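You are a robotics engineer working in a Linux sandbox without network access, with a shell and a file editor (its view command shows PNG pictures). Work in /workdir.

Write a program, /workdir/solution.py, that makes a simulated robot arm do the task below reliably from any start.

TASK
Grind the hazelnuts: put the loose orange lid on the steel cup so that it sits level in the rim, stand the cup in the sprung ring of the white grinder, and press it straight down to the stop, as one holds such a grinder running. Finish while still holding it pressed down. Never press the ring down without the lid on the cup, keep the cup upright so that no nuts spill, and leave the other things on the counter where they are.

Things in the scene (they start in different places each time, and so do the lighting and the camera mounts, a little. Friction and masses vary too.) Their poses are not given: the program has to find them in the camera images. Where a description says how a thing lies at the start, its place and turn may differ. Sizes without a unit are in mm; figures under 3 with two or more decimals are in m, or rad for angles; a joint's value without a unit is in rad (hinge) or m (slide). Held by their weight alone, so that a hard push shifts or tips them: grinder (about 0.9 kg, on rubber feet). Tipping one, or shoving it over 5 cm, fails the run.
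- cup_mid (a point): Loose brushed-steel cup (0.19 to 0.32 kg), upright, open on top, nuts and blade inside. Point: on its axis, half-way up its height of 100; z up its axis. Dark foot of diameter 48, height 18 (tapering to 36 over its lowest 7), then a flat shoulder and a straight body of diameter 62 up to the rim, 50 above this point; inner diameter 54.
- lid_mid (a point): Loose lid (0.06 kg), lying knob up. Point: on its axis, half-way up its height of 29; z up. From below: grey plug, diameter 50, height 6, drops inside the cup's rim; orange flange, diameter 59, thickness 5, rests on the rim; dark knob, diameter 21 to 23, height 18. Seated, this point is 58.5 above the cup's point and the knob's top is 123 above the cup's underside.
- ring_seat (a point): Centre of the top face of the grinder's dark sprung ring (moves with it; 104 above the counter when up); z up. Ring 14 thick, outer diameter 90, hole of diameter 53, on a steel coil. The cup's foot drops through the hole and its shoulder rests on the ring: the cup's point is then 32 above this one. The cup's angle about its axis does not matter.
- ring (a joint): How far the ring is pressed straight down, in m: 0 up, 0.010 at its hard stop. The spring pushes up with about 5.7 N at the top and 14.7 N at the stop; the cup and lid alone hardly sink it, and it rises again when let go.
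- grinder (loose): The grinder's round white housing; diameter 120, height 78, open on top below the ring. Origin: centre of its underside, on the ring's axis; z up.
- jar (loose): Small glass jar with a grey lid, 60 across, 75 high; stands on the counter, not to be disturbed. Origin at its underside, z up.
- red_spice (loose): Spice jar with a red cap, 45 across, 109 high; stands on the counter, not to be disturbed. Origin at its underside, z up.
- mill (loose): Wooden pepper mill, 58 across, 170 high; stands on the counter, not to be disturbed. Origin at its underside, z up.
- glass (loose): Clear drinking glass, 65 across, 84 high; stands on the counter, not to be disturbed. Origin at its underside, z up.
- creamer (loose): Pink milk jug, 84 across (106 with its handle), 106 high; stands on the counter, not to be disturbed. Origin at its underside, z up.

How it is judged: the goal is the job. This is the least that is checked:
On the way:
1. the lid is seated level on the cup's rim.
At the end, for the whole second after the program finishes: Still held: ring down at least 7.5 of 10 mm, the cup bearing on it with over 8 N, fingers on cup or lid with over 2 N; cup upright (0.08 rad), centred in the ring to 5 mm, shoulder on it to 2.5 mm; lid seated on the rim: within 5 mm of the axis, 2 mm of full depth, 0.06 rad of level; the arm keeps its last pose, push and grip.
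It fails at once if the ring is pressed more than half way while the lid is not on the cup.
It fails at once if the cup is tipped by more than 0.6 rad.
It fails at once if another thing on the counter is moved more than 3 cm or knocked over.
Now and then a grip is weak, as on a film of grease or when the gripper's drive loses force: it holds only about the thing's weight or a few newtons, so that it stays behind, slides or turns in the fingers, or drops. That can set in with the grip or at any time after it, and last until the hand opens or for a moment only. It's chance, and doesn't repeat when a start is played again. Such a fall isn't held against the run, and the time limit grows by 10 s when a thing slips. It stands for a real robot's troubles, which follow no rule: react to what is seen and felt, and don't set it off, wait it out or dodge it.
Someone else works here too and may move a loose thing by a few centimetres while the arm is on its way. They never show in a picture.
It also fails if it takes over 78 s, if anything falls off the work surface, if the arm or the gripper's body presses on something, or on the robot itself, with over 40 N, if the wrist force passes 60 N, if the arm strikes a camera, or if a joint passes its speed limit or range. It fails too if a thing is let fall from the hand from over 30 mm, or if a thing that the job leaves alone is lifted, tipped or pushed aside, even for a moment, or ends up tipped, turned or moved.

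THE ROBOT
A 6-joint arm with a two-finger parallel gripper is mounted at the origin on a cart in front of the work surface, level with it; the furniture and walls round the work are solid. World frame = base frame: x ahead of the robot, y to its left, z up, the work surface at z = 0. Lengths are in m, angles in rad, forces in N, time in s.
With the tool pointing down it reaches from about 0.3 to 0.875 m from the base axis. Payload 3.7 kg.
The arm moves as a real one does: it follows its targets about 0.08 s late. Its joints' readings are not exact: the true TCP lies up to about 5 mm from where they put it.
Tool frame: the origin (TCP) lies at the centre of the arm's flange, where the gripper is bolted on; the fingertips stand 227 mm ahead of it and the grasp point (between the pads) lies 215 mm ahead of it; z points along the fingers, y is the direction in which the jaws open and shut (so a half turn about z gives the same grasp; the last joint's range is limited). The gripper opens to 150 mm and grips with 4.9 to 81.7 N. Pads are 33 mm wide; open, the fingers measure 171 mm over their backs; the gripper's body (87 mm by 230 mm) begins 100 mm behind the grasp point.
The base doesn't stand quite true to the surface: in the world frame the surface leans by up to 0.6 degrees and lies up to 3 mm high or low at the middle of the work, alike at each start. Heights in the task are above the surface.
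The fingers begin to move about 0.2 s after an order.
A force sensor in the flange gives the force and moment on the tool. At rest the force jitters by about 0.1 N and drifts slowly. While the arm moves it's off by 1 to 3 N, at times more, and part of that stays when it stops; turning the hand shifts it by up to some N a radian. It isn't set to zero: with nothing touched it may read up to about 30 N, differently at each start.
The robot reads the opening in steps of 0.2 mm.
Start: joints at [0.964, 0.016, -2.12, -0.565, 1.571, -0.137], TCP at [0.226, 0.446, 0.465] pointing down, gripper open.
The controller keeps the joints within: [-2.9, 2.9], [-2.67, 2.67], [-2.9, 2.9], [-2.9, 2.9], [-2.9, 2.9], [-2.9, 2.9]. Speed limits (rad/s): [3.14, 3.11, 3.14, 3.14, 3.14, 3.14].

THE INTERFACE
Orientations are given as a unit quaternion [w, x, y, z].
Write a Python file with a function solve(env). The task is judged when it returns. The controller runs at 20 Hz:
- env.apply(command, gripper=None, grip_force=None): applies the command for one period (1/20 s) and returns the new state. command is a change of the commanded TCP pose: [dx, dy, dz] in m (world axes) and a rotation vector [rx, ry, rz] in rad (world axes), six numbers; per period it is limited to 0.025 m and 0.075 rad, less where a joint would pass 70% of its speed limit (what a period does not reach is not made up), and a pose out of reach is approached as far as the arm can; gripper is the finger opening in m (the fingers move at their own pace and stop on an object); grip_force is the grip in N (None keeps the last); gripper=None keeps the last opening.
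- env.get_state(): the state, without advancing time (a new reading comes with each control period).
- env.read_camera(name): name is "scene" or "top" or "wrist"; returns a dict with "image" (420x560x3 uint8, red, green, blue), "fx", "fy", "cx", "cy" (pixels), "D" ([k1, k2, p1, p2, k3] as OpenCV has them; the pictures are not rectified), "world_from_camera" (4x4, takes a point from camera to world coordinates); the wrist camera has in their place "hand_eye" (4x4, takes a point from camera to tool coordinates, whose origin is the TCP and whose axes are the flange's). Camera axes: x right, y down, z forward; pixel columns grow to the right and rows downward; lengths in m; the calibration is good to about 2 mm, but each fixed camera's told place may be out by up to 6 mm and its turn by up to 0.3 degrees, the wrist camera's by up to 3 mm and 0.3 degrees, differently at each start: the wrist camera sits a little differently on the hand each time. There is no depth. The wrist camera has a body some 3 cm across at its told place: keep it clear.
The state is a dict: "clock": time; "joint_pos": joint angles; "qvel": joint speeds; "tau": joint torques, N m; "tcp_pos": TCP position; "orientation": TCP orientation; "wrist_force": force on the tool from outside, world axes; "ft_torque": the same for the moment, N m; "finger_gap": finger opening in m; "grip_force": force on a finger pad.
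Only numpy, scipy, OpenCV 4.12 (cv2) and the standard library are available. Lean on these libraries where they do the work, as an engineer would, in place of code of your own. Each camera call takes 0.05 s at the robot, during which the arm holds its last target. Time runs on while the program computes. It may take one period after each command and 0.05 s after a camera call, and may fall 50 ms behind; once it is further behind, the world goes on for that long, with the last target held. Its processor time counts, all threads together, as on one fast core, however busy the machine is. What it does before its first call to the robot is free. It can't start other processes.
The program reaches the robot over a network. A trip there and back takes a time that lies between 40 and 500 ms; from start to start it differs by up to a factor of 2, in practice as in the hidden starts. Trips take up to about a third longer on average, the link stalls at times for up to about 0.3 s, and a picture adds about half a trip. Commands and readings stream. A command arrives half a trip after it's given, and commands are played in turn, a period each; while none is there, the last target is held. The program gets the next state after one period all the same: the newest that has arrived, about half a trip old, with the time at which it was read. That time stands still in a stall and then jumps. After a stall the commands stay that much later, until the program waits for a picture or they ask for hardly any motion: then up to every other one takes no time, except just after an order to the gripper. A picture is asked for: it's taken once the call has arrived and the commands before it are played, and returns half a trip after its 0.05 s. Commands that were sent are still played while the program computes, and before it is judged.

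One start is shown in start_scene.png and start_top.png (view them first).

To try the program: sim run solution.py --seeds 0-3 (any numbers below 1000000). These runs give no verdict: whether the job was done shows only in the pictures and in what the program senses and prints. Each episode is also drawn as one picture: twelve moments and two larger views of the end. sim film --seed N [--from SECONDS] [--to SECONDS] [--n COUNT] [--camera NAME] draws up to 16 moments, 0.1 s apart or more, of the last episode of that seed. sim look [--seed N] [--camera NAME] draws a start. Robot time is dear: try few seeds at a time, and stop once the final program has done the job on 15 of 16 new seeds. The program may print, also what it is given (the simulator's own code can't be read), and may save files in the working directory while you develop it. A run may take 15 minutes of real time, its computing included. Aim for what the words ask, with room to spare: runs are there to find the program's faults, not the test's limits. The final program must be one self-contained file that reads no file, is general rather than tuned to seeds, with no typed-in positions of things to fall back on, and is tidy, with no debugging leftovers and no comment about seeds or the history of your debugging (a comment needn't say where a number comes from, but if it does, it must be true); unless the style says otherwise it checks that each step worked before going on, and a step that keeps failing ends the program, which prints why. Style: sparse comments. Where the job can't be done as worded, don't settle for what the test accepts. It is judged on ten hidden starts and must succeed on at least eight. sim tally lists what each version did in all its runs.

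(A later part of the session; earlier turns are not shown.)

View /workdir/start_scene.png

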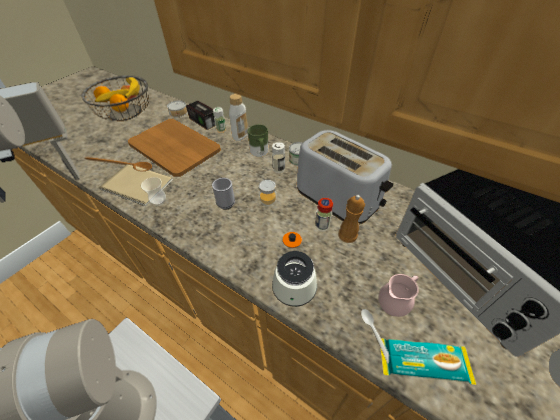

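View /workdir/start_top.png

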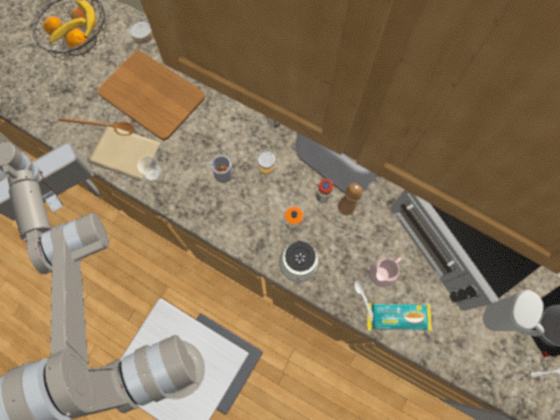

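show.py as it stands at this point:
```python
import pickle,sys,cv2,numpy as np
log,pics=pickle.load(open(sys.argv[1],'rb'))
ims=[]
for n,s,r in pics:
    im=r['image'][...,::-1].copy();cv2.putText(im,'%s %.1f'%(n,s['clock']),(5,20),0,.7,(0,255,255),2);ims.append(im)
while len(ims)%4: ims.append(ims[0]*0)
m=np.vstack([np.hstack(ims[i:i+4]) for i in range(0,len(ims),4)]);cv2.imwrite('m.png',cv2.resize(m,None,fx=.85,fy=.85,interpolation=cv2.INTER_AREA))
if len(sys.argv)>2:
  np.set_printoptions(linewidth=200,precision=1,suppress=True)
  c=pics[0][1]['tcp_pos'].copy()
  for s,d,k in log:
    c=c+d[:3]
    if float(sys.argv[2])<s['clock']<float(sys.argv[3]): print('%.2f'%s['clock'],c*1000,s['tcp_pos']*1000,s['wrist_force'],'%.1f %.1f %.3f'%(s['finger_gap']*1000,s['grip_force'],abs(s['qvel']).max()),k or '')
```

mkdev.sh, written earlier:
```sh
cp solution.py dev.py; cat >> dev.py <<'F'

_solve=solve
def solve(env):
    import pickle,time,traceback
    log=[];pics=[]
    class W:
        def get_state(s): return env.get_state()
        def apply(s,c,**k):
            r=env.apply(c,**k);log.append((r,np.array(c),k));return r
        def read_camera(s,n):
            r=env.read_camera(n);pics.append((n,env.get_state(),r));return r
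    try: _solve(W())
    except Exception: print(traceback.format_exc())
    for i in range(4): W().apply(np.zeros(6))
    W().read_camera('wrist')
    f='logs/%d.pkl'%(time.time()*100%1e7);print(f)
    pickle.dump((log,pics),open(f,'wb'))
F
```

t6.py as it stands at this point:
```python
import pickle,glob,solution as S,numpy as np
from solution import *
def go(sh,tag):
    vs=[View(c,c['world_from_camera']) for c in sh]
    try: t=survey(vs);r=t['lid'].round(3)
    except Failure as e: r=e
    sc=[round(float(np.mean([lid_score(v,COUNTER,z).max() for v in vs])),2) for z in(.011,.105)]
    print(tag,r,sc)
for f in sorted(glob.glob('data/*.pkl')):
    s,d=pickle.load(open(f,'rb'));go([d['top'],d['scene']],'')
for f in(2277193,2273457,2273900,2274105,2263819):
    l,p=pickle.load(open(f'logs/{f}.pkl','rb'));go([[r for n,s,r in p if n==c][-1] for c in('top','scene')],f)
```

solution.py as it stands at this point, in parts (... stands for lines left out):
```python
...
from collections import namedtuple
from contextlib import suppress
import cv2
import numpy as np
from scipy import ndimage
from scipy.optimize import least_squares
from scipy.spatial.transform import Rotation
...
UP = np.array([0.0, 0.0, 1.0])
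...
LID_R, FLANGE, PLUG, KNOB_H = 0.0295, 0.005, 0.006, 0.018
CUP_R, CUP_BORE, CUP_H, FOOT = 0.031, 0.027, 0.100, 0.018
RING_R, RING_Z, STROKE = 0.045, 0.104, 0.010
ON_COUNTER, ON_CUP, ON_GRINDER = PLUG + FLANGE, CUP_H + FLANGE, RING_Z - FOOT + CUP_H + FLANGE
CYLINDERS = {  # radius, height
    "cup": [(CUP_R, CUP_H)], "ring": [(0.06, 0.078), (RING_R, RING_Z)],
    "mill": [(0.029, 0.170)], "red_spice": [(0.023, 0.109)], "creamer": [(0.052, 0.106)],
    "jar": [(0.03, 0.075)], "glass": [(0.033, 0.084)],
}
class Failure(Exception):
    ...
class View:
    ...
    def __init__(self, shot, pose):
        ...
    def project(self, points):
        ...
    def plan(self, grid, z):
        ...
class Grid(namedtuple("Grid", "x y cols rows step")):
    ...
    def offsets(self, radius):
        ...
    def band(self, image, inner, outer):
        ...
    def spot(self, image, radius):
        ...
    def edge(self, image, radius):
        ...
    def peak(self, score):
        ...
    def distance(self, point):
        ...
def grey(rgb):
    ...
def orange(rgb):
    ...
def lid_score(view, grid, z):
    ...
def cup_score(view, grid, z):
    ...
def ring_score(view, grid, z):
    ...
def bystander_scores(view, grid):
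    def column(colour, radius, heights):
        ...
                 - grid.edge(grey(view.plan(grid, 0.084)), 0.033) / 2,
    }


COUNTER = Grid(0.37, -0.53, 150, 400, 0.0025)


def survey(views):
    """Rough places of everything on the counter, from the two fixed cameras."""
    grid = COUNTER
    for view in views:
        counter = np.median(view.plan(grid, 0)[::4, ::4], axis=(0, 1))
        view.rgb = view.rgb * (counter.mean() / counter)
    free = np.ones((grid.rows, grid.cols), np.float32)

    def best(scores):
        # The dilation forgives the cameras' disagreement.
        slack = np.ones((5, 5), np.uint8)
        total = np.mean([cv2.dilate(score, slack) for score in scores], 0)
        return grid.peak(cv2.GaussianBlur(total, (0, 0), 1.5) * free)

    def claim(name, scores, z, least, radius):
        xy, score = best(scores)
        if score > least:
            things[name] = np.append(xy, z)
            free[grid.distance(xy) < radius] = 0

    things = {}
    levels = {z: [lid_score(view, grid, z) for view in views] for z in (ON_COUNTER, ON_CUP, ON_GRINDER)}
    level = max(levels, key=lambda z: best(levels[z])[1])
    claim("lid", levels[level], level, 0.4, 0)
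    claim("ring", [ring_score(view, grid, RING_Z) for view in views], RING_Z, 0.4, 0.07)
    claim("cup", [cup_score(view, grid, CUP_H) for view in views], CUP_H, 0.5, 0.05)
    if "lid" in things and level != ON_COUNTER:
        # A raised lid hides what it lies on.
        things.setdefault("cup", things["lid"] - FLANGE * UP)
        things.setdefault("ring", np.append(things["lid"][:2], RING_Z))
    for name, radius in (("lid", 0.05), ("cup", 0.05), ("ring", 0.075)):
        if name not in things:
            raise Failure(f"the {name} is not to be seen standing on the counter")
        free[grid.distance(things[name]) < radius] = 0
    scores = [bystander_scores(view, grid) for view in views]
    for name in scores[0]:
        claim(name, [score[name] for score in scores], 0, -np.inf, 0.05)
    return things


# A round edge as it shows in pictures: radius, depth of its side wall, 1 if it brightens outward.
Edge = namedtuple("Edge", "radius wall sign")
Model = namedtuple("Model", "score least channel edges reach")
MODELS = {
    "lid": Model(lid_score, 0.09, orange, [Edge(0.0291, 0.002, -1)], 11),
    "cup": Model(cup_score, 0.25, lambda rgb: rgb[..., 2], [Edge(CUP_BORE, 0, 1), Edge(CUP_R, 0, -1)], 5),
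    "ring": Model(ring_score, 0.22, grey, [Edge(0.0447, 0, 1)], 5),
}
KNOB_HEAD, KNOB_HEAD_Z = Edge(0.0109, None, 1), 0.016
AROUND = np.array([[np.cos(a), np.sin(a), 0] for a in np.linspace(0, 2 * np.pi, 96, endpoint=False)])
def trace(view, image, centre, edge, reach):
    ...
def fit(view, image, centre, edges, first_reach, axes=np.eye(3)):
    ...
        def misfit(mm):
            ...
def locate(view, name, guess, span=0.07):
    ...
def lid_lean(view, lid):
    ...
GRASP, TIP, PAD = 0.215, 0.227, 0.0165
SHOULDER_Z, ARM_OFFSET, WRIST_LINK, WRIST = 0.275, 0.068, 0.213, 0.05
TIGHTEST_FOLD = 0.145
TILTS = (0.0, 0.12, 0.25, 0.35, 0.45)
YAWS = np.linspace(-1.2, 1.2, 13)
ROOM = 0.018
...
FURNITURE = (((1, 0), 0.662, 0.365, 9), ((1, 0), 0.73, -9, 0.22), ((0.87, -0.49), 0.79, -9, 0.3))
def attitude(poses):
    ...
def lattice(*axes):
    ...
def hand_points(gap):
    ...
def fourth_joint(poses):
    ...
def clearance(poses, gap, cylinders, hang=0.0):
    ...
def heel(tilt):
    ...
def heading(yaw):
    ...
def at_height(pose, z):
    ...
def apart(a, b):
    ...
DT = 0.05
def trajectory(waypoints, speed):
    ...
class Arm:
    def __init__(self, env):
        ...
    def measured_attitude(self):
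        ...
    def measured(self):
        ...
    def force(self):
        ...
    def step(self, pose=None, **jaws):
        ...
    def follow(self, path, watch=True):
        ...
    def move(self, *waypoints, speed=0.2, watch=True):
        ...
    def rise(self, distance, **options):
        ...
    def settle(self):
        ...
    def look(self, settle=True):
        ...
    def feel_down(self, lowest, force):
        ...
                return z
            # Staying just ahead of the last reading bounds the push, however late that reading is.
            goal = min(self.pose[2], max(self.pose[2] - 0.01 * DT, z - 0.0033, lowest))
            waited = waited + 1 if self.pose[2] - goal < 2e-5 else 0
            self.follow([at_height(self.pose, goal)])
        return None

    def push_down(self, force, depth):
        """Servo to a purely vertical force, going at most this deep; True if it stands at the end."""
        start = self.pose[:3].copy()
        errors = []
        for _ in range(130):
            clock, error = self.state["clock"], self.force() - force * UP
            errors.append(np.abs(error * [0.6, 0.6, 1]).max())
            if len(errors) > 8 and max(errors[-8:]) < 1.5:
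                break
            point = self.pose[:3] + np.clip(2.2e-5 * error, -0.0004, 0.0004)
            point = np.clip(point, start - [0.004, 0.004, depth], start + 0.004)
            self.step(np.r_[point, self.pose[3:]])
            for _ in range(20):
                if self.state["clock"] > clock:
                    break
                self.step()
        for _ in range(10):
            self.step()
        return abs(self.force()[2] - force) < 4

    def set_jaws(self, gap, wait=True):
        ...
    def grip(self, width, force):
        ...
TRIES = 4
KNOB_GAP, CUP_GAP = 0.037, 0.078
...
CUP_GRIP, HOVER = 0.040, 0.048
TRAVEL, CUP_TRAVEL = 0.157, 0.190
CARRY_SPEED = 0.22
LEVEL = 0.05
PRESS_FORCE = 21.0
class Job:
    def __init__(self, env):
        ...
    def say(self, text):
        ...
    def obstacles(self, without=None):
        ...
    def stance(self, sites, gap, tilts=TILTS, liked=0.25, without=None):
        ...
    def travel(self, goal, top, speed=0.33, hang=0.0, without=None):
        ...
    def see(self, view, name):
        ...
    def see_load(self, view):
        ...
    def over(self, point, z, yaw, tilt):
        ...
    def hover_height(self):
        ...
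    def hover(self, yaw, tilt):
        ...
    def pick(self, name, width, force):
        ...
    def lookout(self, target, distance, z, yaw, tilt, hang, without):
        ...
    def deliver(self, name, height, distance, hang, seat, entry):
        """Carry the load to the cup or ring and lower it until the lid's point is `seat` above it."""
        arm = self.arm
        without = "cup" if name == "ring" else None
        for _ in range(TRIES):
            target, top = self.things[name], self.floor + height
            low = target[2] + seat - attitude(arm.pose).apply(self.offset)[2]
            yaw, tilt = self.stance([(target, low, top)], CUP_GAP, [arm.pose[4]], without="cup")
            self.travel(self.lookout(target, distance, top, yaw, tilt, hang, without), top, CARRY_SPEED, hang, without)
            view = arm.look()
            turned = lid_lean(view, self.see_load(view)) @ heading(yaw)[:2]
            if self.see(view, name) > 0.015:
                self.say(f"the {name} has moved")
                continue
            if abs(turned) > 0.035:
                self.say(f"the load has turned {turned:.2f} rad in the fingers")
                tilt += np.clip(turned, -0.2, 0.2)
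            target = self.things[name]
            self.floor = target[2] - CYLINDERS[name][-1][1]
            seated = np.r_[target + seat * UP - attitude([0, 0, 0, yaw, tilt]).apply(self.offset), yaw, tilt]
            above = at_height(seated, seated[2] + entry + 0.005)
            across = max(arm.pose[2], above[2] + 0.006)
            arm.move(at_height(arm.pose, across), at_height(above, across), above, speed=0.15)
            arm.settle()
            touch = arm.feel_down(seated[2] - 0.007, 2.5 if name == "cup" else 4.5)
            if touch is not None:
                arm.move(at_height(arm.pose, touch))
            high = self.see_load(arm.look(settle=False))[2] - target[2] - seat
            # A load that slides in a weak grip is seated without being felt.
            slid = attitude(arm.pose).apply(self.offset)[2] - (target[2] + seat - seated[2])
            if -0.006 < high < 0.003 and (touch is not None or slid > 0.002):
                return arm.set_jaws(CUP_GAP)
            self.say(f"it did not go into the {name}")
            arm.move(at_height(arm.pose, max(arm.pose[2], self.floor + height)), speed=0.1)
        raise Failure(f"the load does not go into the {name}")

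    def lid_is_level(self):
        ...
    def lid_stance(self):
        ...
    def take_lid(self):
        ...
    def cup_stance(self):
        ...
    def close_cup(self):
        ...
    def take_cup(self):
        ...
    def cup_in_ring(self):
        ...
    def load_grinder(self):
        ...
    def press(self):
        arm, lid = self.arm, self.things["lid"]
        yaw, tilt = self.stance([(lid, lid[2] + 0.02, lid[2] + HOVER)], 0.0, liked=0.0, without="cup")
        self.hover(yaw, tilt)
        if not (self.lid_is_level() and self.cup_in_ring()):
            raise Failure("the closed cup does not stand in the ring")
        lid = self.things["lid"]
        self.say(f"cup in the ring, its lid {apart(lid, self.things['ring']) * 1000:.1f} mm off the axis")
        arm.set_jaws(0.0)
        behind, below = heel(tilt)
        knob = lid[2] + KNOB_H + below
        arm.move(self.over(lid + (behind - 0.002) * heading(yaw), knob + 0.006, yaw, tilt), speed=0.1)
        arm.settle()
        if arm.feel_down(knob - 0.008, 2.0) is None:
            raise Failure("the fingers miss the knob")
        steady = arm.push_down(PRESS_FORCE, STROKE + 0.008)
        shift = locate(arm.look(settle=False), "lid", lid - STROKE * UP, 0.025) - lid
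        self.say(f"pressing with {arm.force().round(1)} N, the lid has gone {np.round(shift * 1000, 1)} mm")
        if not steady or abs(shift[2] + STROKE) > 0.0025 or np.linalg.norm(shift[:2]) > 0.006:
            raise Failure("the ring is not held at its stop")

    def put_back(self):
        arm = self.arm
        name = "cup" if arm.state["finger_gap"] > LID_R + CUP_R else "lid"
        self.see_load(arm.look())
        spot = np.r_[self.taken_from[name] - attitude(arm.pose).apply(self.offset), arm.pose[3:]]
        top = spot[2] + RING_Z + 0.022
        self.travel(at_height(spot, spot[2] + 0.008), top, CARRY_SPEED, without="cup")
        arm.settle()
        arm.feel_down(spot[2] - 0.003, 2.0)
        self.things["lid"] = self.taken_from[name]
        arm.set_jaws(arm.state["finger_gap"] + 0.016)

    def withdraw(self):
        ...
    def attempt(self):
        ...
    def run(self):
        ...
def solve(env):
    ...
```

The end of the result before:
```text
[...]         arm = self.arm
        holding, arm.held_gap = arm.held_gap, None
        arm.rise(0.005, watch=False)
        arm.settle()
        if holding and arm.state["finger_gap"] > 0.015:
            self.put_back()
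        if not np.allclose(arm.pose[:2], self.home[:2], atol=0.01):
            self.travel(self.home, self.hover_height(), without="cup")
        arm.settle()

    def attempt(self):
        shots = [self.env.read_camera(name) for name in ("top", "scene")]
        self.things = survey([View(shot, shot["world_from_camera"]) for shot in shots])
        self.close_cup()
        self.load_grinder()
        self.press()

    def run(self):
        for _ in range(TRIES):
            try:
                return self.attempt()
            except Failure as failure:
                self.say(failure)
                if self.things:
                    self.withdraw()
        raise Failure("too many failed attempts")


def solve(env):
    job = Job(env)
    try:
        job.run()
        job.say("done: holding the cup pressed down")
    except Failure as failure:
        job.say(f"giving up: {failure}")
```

```bash
cd /workdir; python3 - <<'E'
s=open('solution.py').read()
def rep(a,b):
    global s
    assert s.count(a)==1,(a,s.count(a))
    s=s.replace(a,b)
rep('''    levels = {z: [lid_score(view, grid, z) for view in views] for z in (ON_COUNTER, ON_CUP, ON_GRINDER)}
    level = max(levels, key=lambda z: best(levels[z])[1])
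''','''    # The top view counts for more: in the slanting one the lid may lie behind something.
    levels = {z: [weight * lid_score(view, grid, z) for view, weight in zip(views, (1.4, 0.6))]
              for z in (ON_COUNTER, ON_CUP, ON_GRINDER)}
    level = max(levels, key=lambda z: best(levels[z])[1] + 0.07 * (z == ON_COUNTER))
''')
rep("from the two fixed cameras.","from the top and scene views.")
rep("level, 0.4, 0)","level, 0.37, 0)")
rep("CUP_H, 0.5, 0.05)","CUP_H, 0.44 if level == ON_COUNTER else 0.52, 0.05)")
rep("> LID_R + CUP_R else","> 0.060 else")
rep("arm.push_down(PRESS_FORCE, STROKE + 0.008)","arm.push_down(PRESS_FORCE, knob - STROKE - 0.013)")
rep('''def push_down(self, force, depth):
        """Servo to a purely vertical force, going at most this deep; True if it stands at the end."""''','''def push_down(self, force, lowest):
        """Servo to a vertical push of this force, not going below `lowest`; True if it is reached."""''')
rep("start - [0.004, 0.004, depth], start + 0.004","np.r_[start[:2] - 0.004, lowest], start + 0.004")
rep("# A round edge as it shows in pictures: radius, depth of its side wall, 1 if it brightens outward.\n","# A round edge as pictures show it: radius, depth of its wall (None: skip the wall's side), outward slope.\n")
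rep('''            self.travel(self.lookout(target, distance, top, yaw, tilt, hang, without), top, CARRY_SPEED, hang, without)
''','''            beside = self.lookout(target, distance, top, yaw, tilt, hang, without)
            self.travel(beside, top, CARRY_SPEED, hang, without)
''')
open('solution.py','w').write(s)
E
python3 t6.py | cut -c1-70; sh mkdev.sh; cp dev.py ic.py; cat >> ic.py <<'E'
_loc=locate; _n={}
def locate(view,name,guess,span=0.07):
    p=_loc(view,name,guess,span); _n[name]=_n.get(name,0)+1
    if name=='cup' and _n[name]==1: print('INJECT cup off'); p=p+[0,.005,0]
    if name=='ring' and _n[name]==1: print('INJECT ring unseen'); raise Failure('x')
    return p
_grip=Arm.grip
def grip(self,w,f):
    r=_grip(self,w,f); _n[f]=_n.get(f,0)+1
    if f==45 and _n[f]==1: print('INJECT poor'); return False
    return r
Arm.grip=grip
E
cp dev.py id.py; cat >> id.py <<'E'
_loc=locate; _n={}
def locate(view,name,guess,span=0.07):
    p=_loc(view,name,guess,span); _n[name]=_n.get(name,0)+1
    if name=='cup' and _n[name]==1: print('INJECT cup unseen'); raise Failure('x')
    if name=='ring' and _n[name]==1: print('INJECT ring off'); p=p+[.011,0,0]
    return p
E
sim run ic.py --seeds 40; sim run id.py --seeds 41
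```

```text
 [0.6   0.065 0.011] [0.77, 0.69]
 [0.52  0.02  0.011] [0.82, 0.74]
 [0.468 0.353 0.011] [0.69, 0.61]
 [0.605 0.027 0.011] [0.74, 0.66]
 [ 0.617 -0.057  0.011] [0.74, 0.66]
 [ 0.595 -0.078  0.011] [0.74, 0.66]
 [ 0.545 -0.038  0.011] [0.82, 0.72]
 [0.51  0.17  0.011] [0.73, 0.66]
 [0.48  0.25  0.011] [0.72, 0.64]
 [ 0.492 -0.048  0.011] [0.75, 0.69]
 [0.605 0.137 0.011] [0.74, 0.66]
 [0.442 0.188 0.011] [0.72, 0.64]
 [0.473 0.15  0.011] [0.75, 0.68]
 [0.542 0.145 0.011] [0.75, 0.66]
 [ 0.518 -0.18   0.011] [0.75, 0.68]
 [ 0.608 -0.258  0.011] [0.75, 0.68]
 [ 0.585 -0.155  0.011] [0.75, 0.64]
 [ 0.475 -0.143  0.011] [0.85, 0.76]
 [ 0.58  -0.05   0.011] [0.81, 0.72]
 [ 0.458 -0.11   0.011] [0.8, 0.71]
 [ 0.41  -0.132  0.011] [0.84, 0.61]
2277193 [0.43  0.165 0.105] [0.77, 0.78]
2273457 the lid is not to be seen standing on the counter [0.23, 0.25]
2273900 the lid is not to be seen standing on the counter [0.24, 0.28]
2274105 the lid is not to be seen standing on the counter [0.23, 0.29]
2263819 the cup is not to be seen standing on the counter [0.84, 0.75]
seed 40: ran (3.6 s, 0.45 s of it while the program computed)
  peaks (forces smoothed over 0.04 s; joint_speed as a share of its limit): {'wrist_N': 0.04, 'joint_speed': 0.0}
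  printed:
      0.0 s  the cup is not to be seen standing on the counter
      0.0 s  the cup is not to be seen standing on the counter
      0.0 s  the cup is not to be seen standing on the counter
      0.0 s  the cup is not to be seen standing on the counter
      0.0 s  giving up: too many failed attempts
    logs/2288798.pkl
seed 40 drawn, picture: /workdir/pics/film_43_40.png
1 run
seed 41: ran (63.96 s, 0.38 s of it while the program computed)
  peaks (forces smoothed over 0.04 s; joint_speed as a share of its limit): {'wrist_N': 25.32, 'joint_speed': 0.47}; upsets: ['lid was moved 15 mm at 2.0 s']
  printed:
      9.1 s  lid in hand
    INJECT cup unseen
     11.0 s  x
     27.9 s  lid in hand
     34.5 s  the lid leans 0.015 rad
     34.5 s  lid on the cup, [ 0.2 -0.2 -1.5] mm from its seat
     38.7 s  cup in hand
    INJECT ring off
     44.6 s  it did not go into the ring
     53.8 s  the lid leans 0.005 rad
     53.8 s  cup in the ring, its lid 0.7 mm off the axis
     62.1 s  pressing with [-0.2  0.1 20.2] N, the lid has gone [  0.4  -0.5 -10.4] mm
     62.1 s  done: holding the cup pressed down
    logs/2296074.pkl
seed 41 drawn, picture: /workdir/pics/film_44_41.png
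1 run
```

```bash
cd /workdir; cat > t7.py <<'E'
import pickle
from solution import *
l,p=pickle.load(open('logs/2288798.pkl','rb'));sh=[p[0][2],p[1][2]]
pickle.dump((p[0][1],dict(top=sh[0],scene=sh[1])),open('data/st_z40.pkl','wb'))
vs=[View(c,c['world_from_camera']) for c in sh]
try: survey(vs)
except Failure: pass
o=[]
for v in vs:
    sc=cup_score(v,COUNTER,.1);print(COUNTER.peak(sc), COUNTER.peak(ring_score(v,COUNTER,.104)))
    o+= [v.plan(COUNTER,.1)[...,::-1].transpose(1,0,2)[::-1,::-1],np.dstack([sc.T[::-1,::-1]]*3)]
cv2.imwrite('m.png',cv2.resize(np.clip(np.vstack(o)*255,0,255).astype('u1'),None,fx=3,fy=3,interpolation=2))
E
python3 t7.py;  python3 show.py logs/2296074.pkl 55 62.5 | awk 'NR%5==0'; python3 t7.py >/dev/null
```

View /workdir/m.png

```text
(array([ 0.4475, -0.0325]), 0.7746789455413818) (array([0.47, 0.15]), 0.667499303817749)
(array([ 0.46  , -0.0175]), 0.8187600374221802) (array([0.485, 0.17 ]), 0.6685868501663208)
55.24 [ 479.  -223.2  443.2] [ 476.7 -223.   445.4] [-1.2  1.1  2.8] 0.5 0.0 0.173 
55.49 [ 479.  -223.2  443.2] [ 479.5 -223.   442.6] [-1.6  0.4  3.5] 0.5 0.0 0.008 
55.73 [ 479.  -223.2  440.7] [ 479.3 -222.9  443.6] [-1.8  1.   2.9] 0.5 0.0 0.019 
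55.99 [ 479.  -223.2  439.6] [ 479.1 -222.8  442.4] [-1.6  0.4  3.3] 0.5 0.0 0.031 
56.24 [ 479.  -223.2  437.1] [ 479.2 -222.8  440.5] [-1.4  1.   3.6] 0.5 0.0 0.032 
56.49 [ 479.  -223.2  434.7] [ 479.2 -222.9  437.6] [-2.1  1.5  6.4] 0.5 1.2 0.038 
56.74 [ 478.9 -223.1  432.7] [ 479.2 -223.   435.7] [-2.   1.3  7.8] 0.5 2.0 0.033 
56.99 [ 478.9 -223.   430.9] [ 479.2 -223.   433.7] [-2.   2.   9.1] 0.5 2.8 0.027 
57.24 [ 478.9 -222.8  429.3] [ 479.1 -223.   432.2] [-2.3  2.8 10.3] 0.5 3.5 0.026 
57.49 [ 478.8 -222.5  427.7] [ 479.1 -222.9  430.8] [-3.   2.6 11.1] 0.5 4.1 0.025 
57.74 [ 478.6 -222.3  426.3] [ 478.9 -222.9  429.6] [-2.9  2.1 12.2] 0.5 4.7 0.024 
57.98 [ 478.5 -222.1  425. ] [ 478.8 -222.8  428.5] [-3.3  2.4 12.9] 0.5 5.2 0.021 
58.24 [ 478.3 -221.8  423.8] [ 478.7 -222.7  427.6] [-3.9  3.  16. ] 0.5 6.7 0.022 
58.49 [ 478.1 -221.5  423.1] [ 478.7 -222.7  427.5] [-4.6  3.1 21.2] 0.5 9.2 0.018 
58.74 [ 477.7 -221.1  422.9] [ 478.5 -222.6  427.5] [-5.1  4.2 24.6] 0.5 10.7 0.010 
58.98 [ 477.3 -220.8  423. ] [ 478.4 -222.4  427.5] [-5.4  3.7 27.4] 0.5 12.0 0.004 
59.24 [ 476.9 -220.5  423.4] [ 478.2 -222.2  427.5] [-4.6  2.1 26.2] 0.5 11.6 0.006 
59.49 [ 476.7 -220.3  423.4] [ 477.8 -222.   427.6] [-2.1  1.2 22.3] 0.5 9.6 0.003 
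59.74 [ 476.7 -220.2  423.1] [ 477.7 -221.9  427.6] [-1.2  0.8 22.3] 0.5 9.7 0.002 
59.99 [ 476.8 -220.2  422.9] [ 477.6 -221.9  427.5] [-1.2  0.8 23.1] 0.5 10.1 0.006 
60.24 [ 476.8 -220.1  422.8] [ 477.6 -221.7  427.5] [-1.4  0.5 23.3] 0.5 10.0 0.003 
60.49 [ 476.9 -220.1  422.6] [ 477.6 -221.7  427.5] [-1.9  0.7 23.1] 0.5 10.0 0.002 
60.74 [ 476.9 -220.1  422.4] [ 477.6 -221.6  427.5] [-1.6  0.8 23.3] 0.5 10.0 0.001 
60.99 [ 476.9 -220.   422.3] [ 477.6 -221.6  427.5] [-2.   0.7 23.5] 0.5 10.1 0.003 
61.24 [ 476.9 -220.   422.2] [ 477.5 -221.5  427.5] [-2.   0.9 23.8] 0.5 10.3 0.001 
61.49 [ 476.9 -220.   422.2] [ 477.5 -221.5  427.5] [-2.   0.5 23.9] 0.5 10.4 0.001 
62.14 [ 476.9 -220.   422.2] [ 477.5 -221.5  427.5] [-2.1  0.7 23.9] 0.5 10.4 0.001
```

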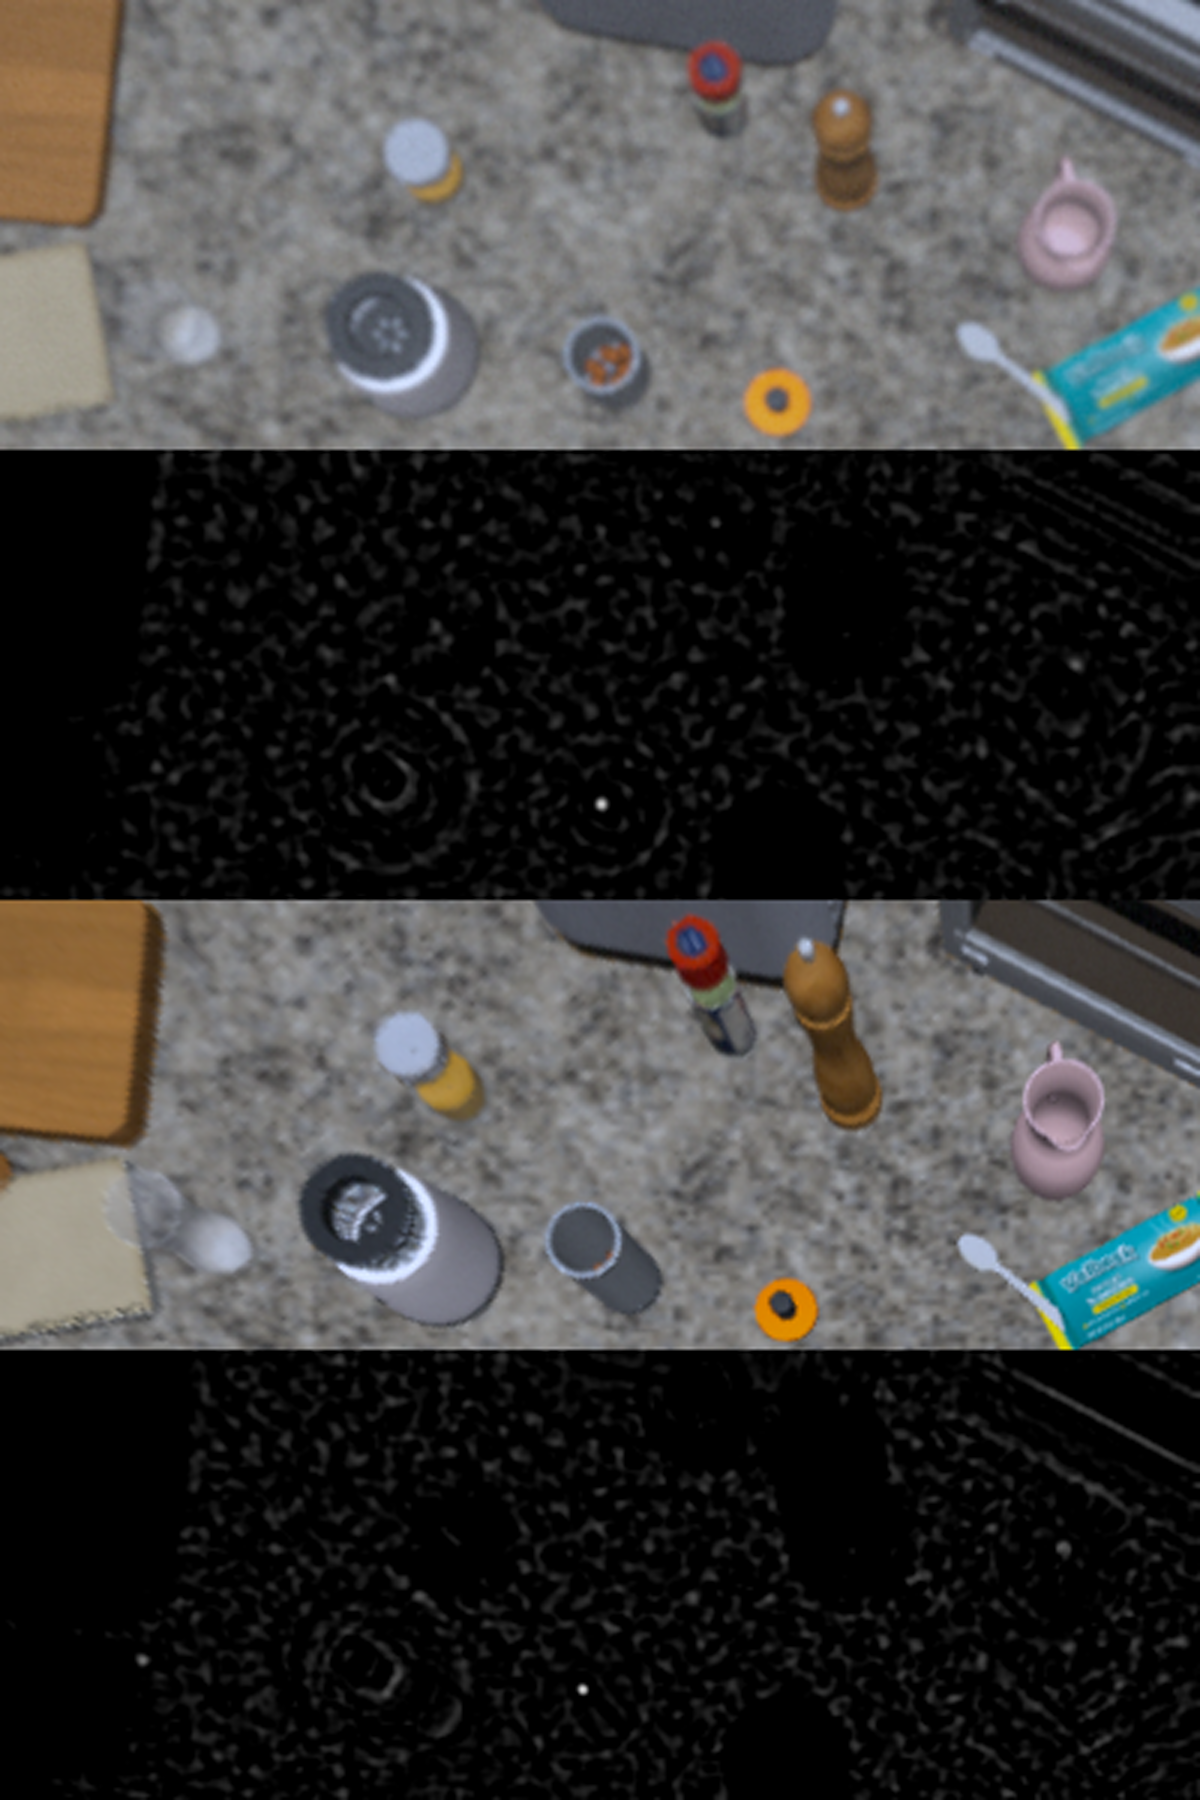

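```bash
cd /workdir; python3 - <<'E'
s=open('solution.py').read()
def rep(a,b):
    global s
    assert s.count(a)==1,(a,s.count(a))
    s=s.replace(a,b)
rep('''def survey(views):
    """Rough places of everything on the counter, from the top and scene views."""
    grid = COUNTER
    for view in views:
        counter = np.median(view.plan(grid, 0)[::4, ::4], axis=(0, 1))
        view.rgb = view.rgb * (counter.mean() / counter)
''','''def reconcile(views, grid):
    """Balance the colours on the counter, and shift both cameras until they agree on its pattern."""
    patterns = []
    for view in views:
        plan = view.plan(grid, 0)
        counter = np.median(plan[::4, ::4], axis=(0, 1))
        view.rgb = view.rgb * (counter.mean() / counter)
        light = grey(plan)
        patterns.append(np.clip(cv2.GaussianBlur(light, (0, 0), 1) - cv2.GaussianBlur(light, (0, 0), 4), -0.02, 0.02))
    n = 16
    match = cv2.matchTemplate(patterns[1], patterns[0][n:-n, n:-n], cv2.TM_CCOEFF_NORMED)
    shift = np.append(np.subtract(cv2.minMaxLoc(match)[3], n) * grid.step, 0)
    print(shift*1000,match.max().round(2),np.percentile(match,90).round(2))  # DBG
    for view, share in zip(views, (0.5, -0.5)):
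        view.eye = view.eye + share * shift
        view.from_world[:, 3] = -view.from_world[:, :3] @ view.eye


def survey(views):
    """Rough places of everything on the counter, from the top and scene views."""
    grid = COUNTER
    reconcile(views, grid)
''')
rep("np.ones((5, 5), np.uint8)","np.ones((7, 7), np.uint8)")
rep("forgives the cameras' disagreement","forgives what is left of the cameras' disagreement")
rep("        xy, score = best(scores)\n","        xy, score = best(scores)\n        print(name[:3],'%.2f/%.2f'%(score,grid.peak(np.mean([cv2.dilate(q,np.ones((7,7),'u1')) for q in scores],0)*free*(grid.distance(xy)>.05))[1]),end=' ')  # DBG\n")
open('solution.py','w').write(s)
E
cat > t8.py <<'E'
import pickle,glob
from solution import *
sets=[[d['top'],d['scene']] for s,d in(pickle.load(open(f,'rb')) for f in sorted(glob.glob('data/*.pkl')))]
for f in(2249991,2250613,2296074,2277193):
    l,p=pickle.load(open(f'logs/{f}.pkl','rb'));sets.append([[r for n,s,r in p if n==c][-1] for c in('top','scene')])
out=[]
for sh in sets:
    vs=[View(c,c['world_from_camera']) for c in sh];th=survey(vs)
    print(th['lid'][2],[np.round(1000*(COUNTER.peak(f(vs[1],COUNTER,.102))[0]-COUNTER.peak(f(vs[0],COUNTER,.102))[0])).tolist() for f in(cup_score,ring_score)],end=' ')
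    im=sh[0]['image'][...,::-1].copy()
    for k,p in th.items():
        u=vs[0].project(p[None])[0].astype(int).tolist();cv2.circle(im,u,2,(0,255,0),-1);cv2.putText(im,k[:3],(u[0]+8,u[1]),0,.4,(255,255,0))
    out.append(im[110:320,100:460])
while len(out)%5: out.append(out[0]*0)
cv2.imwrite('m.png',np.vstack([np.hstack(out[i:i+5]) for i in range(0,len(out),5)]))
E
python3 t8.py
```

View /workdir/m.png

```text
[ 7.5 -7.5  0. ] 0.72 0.03
lid 0.78/0.20 rin 0.76/0.28 cup 0.82/0.43 mil 0.19/0.11 red 0.25/0.23 cre 0.11/0.07 jar 0.71/0.47 gla 0.77/0.58 0.011 [[-2.0, 0.0], [3.0, 5.0]] [ 0. -5.  0.] 0.66 0.05
lid 0.81/0.19 rin 0.72/0.26 cup 0.82/0.40 mil 0.19/0.12 red 0.25/0.25 cre 0.10/0.06 jar 0.67/0.39 gla 0.81/0.50 0.011 [[-5.0, -5.0], [-3.0, -3.0]] [2.5 0.  0. ] 0.71 0.04
lid 0.71/0.20 rin 0.76/0.28 cup 0.84/0.43 mil 0.19/0.12 red 0.26/0.21 cre 0.10/0.06 jar 0.73/0.33 gla 0.67/0.51 0.011 [[0.0, 0.0], [-3.0, -3.0]] [-10.   -2.5   0. ] 0.72 0.04
lid 0.74/0.18 rin 0.69/0.24 cup 0.76/0.35 mil 0.19/0.12 red 0.24/0.20 cre 0.10/0.06 jar 0.62/0.34 gla 0.74/0.49 0.011 [[0.0, -3.0], [3.0, 0.0]] [5.  2.5 0. ] 0.68 0.04
lid 0.75/0.20 rin 0.74/0.23 cup 0.80/0.37 mil 0.17/0.11 red 0.24/0.20 cre 0.11/0.06 jar 0.63/0.41 gla 0.84/0.55 0.011 [[-2.0, 0.0], [-3.0, 0.0]] [2.5 0.  0. ] 0.71 0.04
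lid 0.76/0.20 rin 0.76/0.23 cup 0.81/0.39 mil 0.18/0.12 red 0.24/0.20 cre 0.10/0.06 jar 0.61/0.47 gla 0.79/0.54 0.011 [[-3.0, -3.0], [3.0, 2.0]] [5.  7.5 0. ] 0.69 0.05
lid 0.81/0.21 rin 0.72/0.27 cup 0.79/0.37 mil 0.20/0.11 red 0.29/0.22 cre 0.10/0.06 jar 0.73/0.36 gla 0.80/0.52 0.011 [[-3.0, -2.0], [-5.0, -3.0]] [-2.5 -5.   0. ] 0.69 0.05
lid 0.71/0.19 rin 0.68/0.26 cup 0.82/0.38 mil 0.18/0.11 red 0.27/0.19 cre 0.10/0.06 jar 0.65/0.35 gla 0.91/0.54 0.011 [[-3.0, -3.0], [0.0, 0.0]] [7.5 2.5 0. ] 0.69 0.03
lid 0.72/0.17 rin 0.71/0.26 cup 0.83/0.36 mil 0.18/0.12 red 0.25/0.20 cre 0.11/0.06 jar 0.66/0.40 gla 0.76/0.54 0.011 [[0.0, -3.0], [-2.0, -3.0]] [-7.5 -5.   0. ] 0.7 0.04
lid 0.76/0.19 rin 0.71/0.25 cup 0.81/0.40 mil 0.20/0.12 red 0.25/0.21 cre 0.11/0.06 jar 0.65/0.45 gla 0.79/0.57 0.011 [[-2.0, -3.0], [0.0, 0.0]] [ 2.5 -5.   0. ] 0.69 0.05
lid 0.73/0.21 rin 0.76/0.26 cup 0.81/0.40 mil 0.18/0.12 red 0.26/0.22 cre 0.11/0.06 jar 0.70/0.41 gla 0.74/0.58 0.011 [[-3.0, -3.0], [0.0, -3.0]] [5. 5. 0.] 0.69 0.04
lid 0.72/0.16 rin 0.77/0.25 cup 0.73/0.46 mil 0.19/0.10 red 0.26/0.17 cre 0.09/0.06 jar 0.56/0.35 gla 0.86/0.50 0.011 [[-3.0, -2.0], [0.0, 0.0]] [-5.  -2.5  0. ] 0.68 0.05
lid 0.74/0.20 rin 0.72/0.24 cup 0.77/0.36 mil 0.19/0.12 red 0.25/0.22 cre 0.10/0.05 jar 0.67/0.38 gla 0.86/0.52 0.011 [[0.0, -3.0], [0.0, -3.0]] [-5.  5.  0.] 0.64 0.04
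lid 0.77/0.18 rin 0.71/0.24 cup 0.82/0.33 mil 0.18/0.11 red 0.24/0.18 cre 0.10/0.06 jar 0.64/0.31 gla 0.83/0.51 0.011 [[-3.0, -3.0], [-3.0, 0.0]] [-2.5  7.5  0. ] 0.67 0.04
lid 0.76/0.20 rin 0.74/0.24 cup 0.82/0.38 mil 0.18/0.10 red 0.25/0.22 cre 0.11/0.06 jar 0.64/0.36 gla 0.62/0.55 0.011 [[-3.0, -2.0], [2.0, 0.0]] [ 5. -5.  0.] 0.71 0.05
lid 0.72/0.21 rin 0.69/0.29 cup 0.77/0.41 mil 0.20/0.11 red 0.27/0.22 cre 0.10/0.05 jar 0.70/0.51 gla 0.82/0.53 0.011 [[-3.0, -3.0], [-3.0, 0.0]] [ 5. -5.  0.] 0.71 0.04
lid 0.73/0.16 rin 0.71/0.25 cup 0.78/0.39 mil 0.18/0.11 red 0.23/0.17 cre 0.10/0.06 jar 0.63/0.30 gla 0.70/0.48 0.011 [[-2.0, 0.0], [-5.0, 0.0]] [-2.5  2.5  0. ] 0.74 0.04
lid 0.84/0.21 rin 0.82/0.27 cup 0.80/0.40 mil 0.20/0.12 red 0.28/0.25 cre 0.10/0.06 jar 0.71/0.42 gla 0.80/0.55 0.011 [[-2.0, -2.0], [-3.0, -3.0]] [-5.  -2.5  0. ] 0.65 0.05
lid 0.80/0.19 rin 0.68/0.26 cup 0.84/0.41 mil 0.17/0.11 red 0.26/0.24 cre 0.10/0.05 jar 0.65/0.51 gla 0.81/0.55 0.011 [[-2.0, 0.0], [0.0, -5.0]] [2.5 0.  0. ] 0.59 0.04
lid 0.79/0.19 rin 0.67/0.26 cup 0.79/0.37 mil 0.20/0.12 red 0.26/0.21 cre 0.10/0.06 jar 0.61/0.47 gla 0.82/0.55 0.011 [[2.0, 3.0], [-3.0, 2.0]] [12.5 -5.   0. ] 0.67 0.04
lid 0.84/0.21 rin 0.83/0.26 cup 0.83/0.39 mil 0.20/0.11 red 0.26/0.22 cre 0.11/0.06 jar 0.73/0.36 gla 0.83/0.61 0.011 [[0.0, 0.0], [-3.0, -2.0]] [15. 15.  0.] 0.49 0.04
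lid 0.71/0.18 rin 0.67/0.23 cup 0.79/0.36 mil 0.19/0.11 red 0.24/0.19 cre 0.10/0.06 jar 0.63/0.32 gla 0.76/0.52 0.011 [[-3.0, 0.0], [-3.0, 5.0]] [10.  5.  0.] 0.73 0.04
lid 0.70/0.19 rin 0.84/0.27 cup 0.82/0.44 mil 0.20/0.11 red 0.27/0.22 cre 0.10/0.06 jar 0.50/0.34 gla 0.83/0.57 0.011 [[0.0, 0.0], [-2.0, 0.0]] [-5.  0.  0.] 0.68 0.04
lid 0.68/0.19 rin 0.65/0.29 cup 0.82/0.36 mil 0.18/0.11 red 0.26/0.22 cre 0.09/0.05 jar 0.68/0.38 gla 0.76/0.52 0.011 [[-2.0, 0.0], [-3.0, -3.0]] [ 7.5 -2.5  0. ] 0.69 0.04
lid 0.72/0.20 rin 0.77/0.25 cup 0.81/0.40 mil 0.15/0.11 red 0.25/0.20 cre 0.10/0.06 jar 0.64/0.35 gla 0.67/0.55 0.011 [[-2.0, 0.0], [0.0, 3.0]] [5.  7.5 0. ] 0.69 0.04
lid 0.79/0.22 rin 0.72/0.28 cup 0.37/0.35 mil 0.20/0.11 red 0.29/0.22 cre 0.10/0.05 jar 0.73/0.52 gla 0.80/0.52 0.10500000000000001 [[-3.0, 2.0], [-5.0, -3.0]]
```

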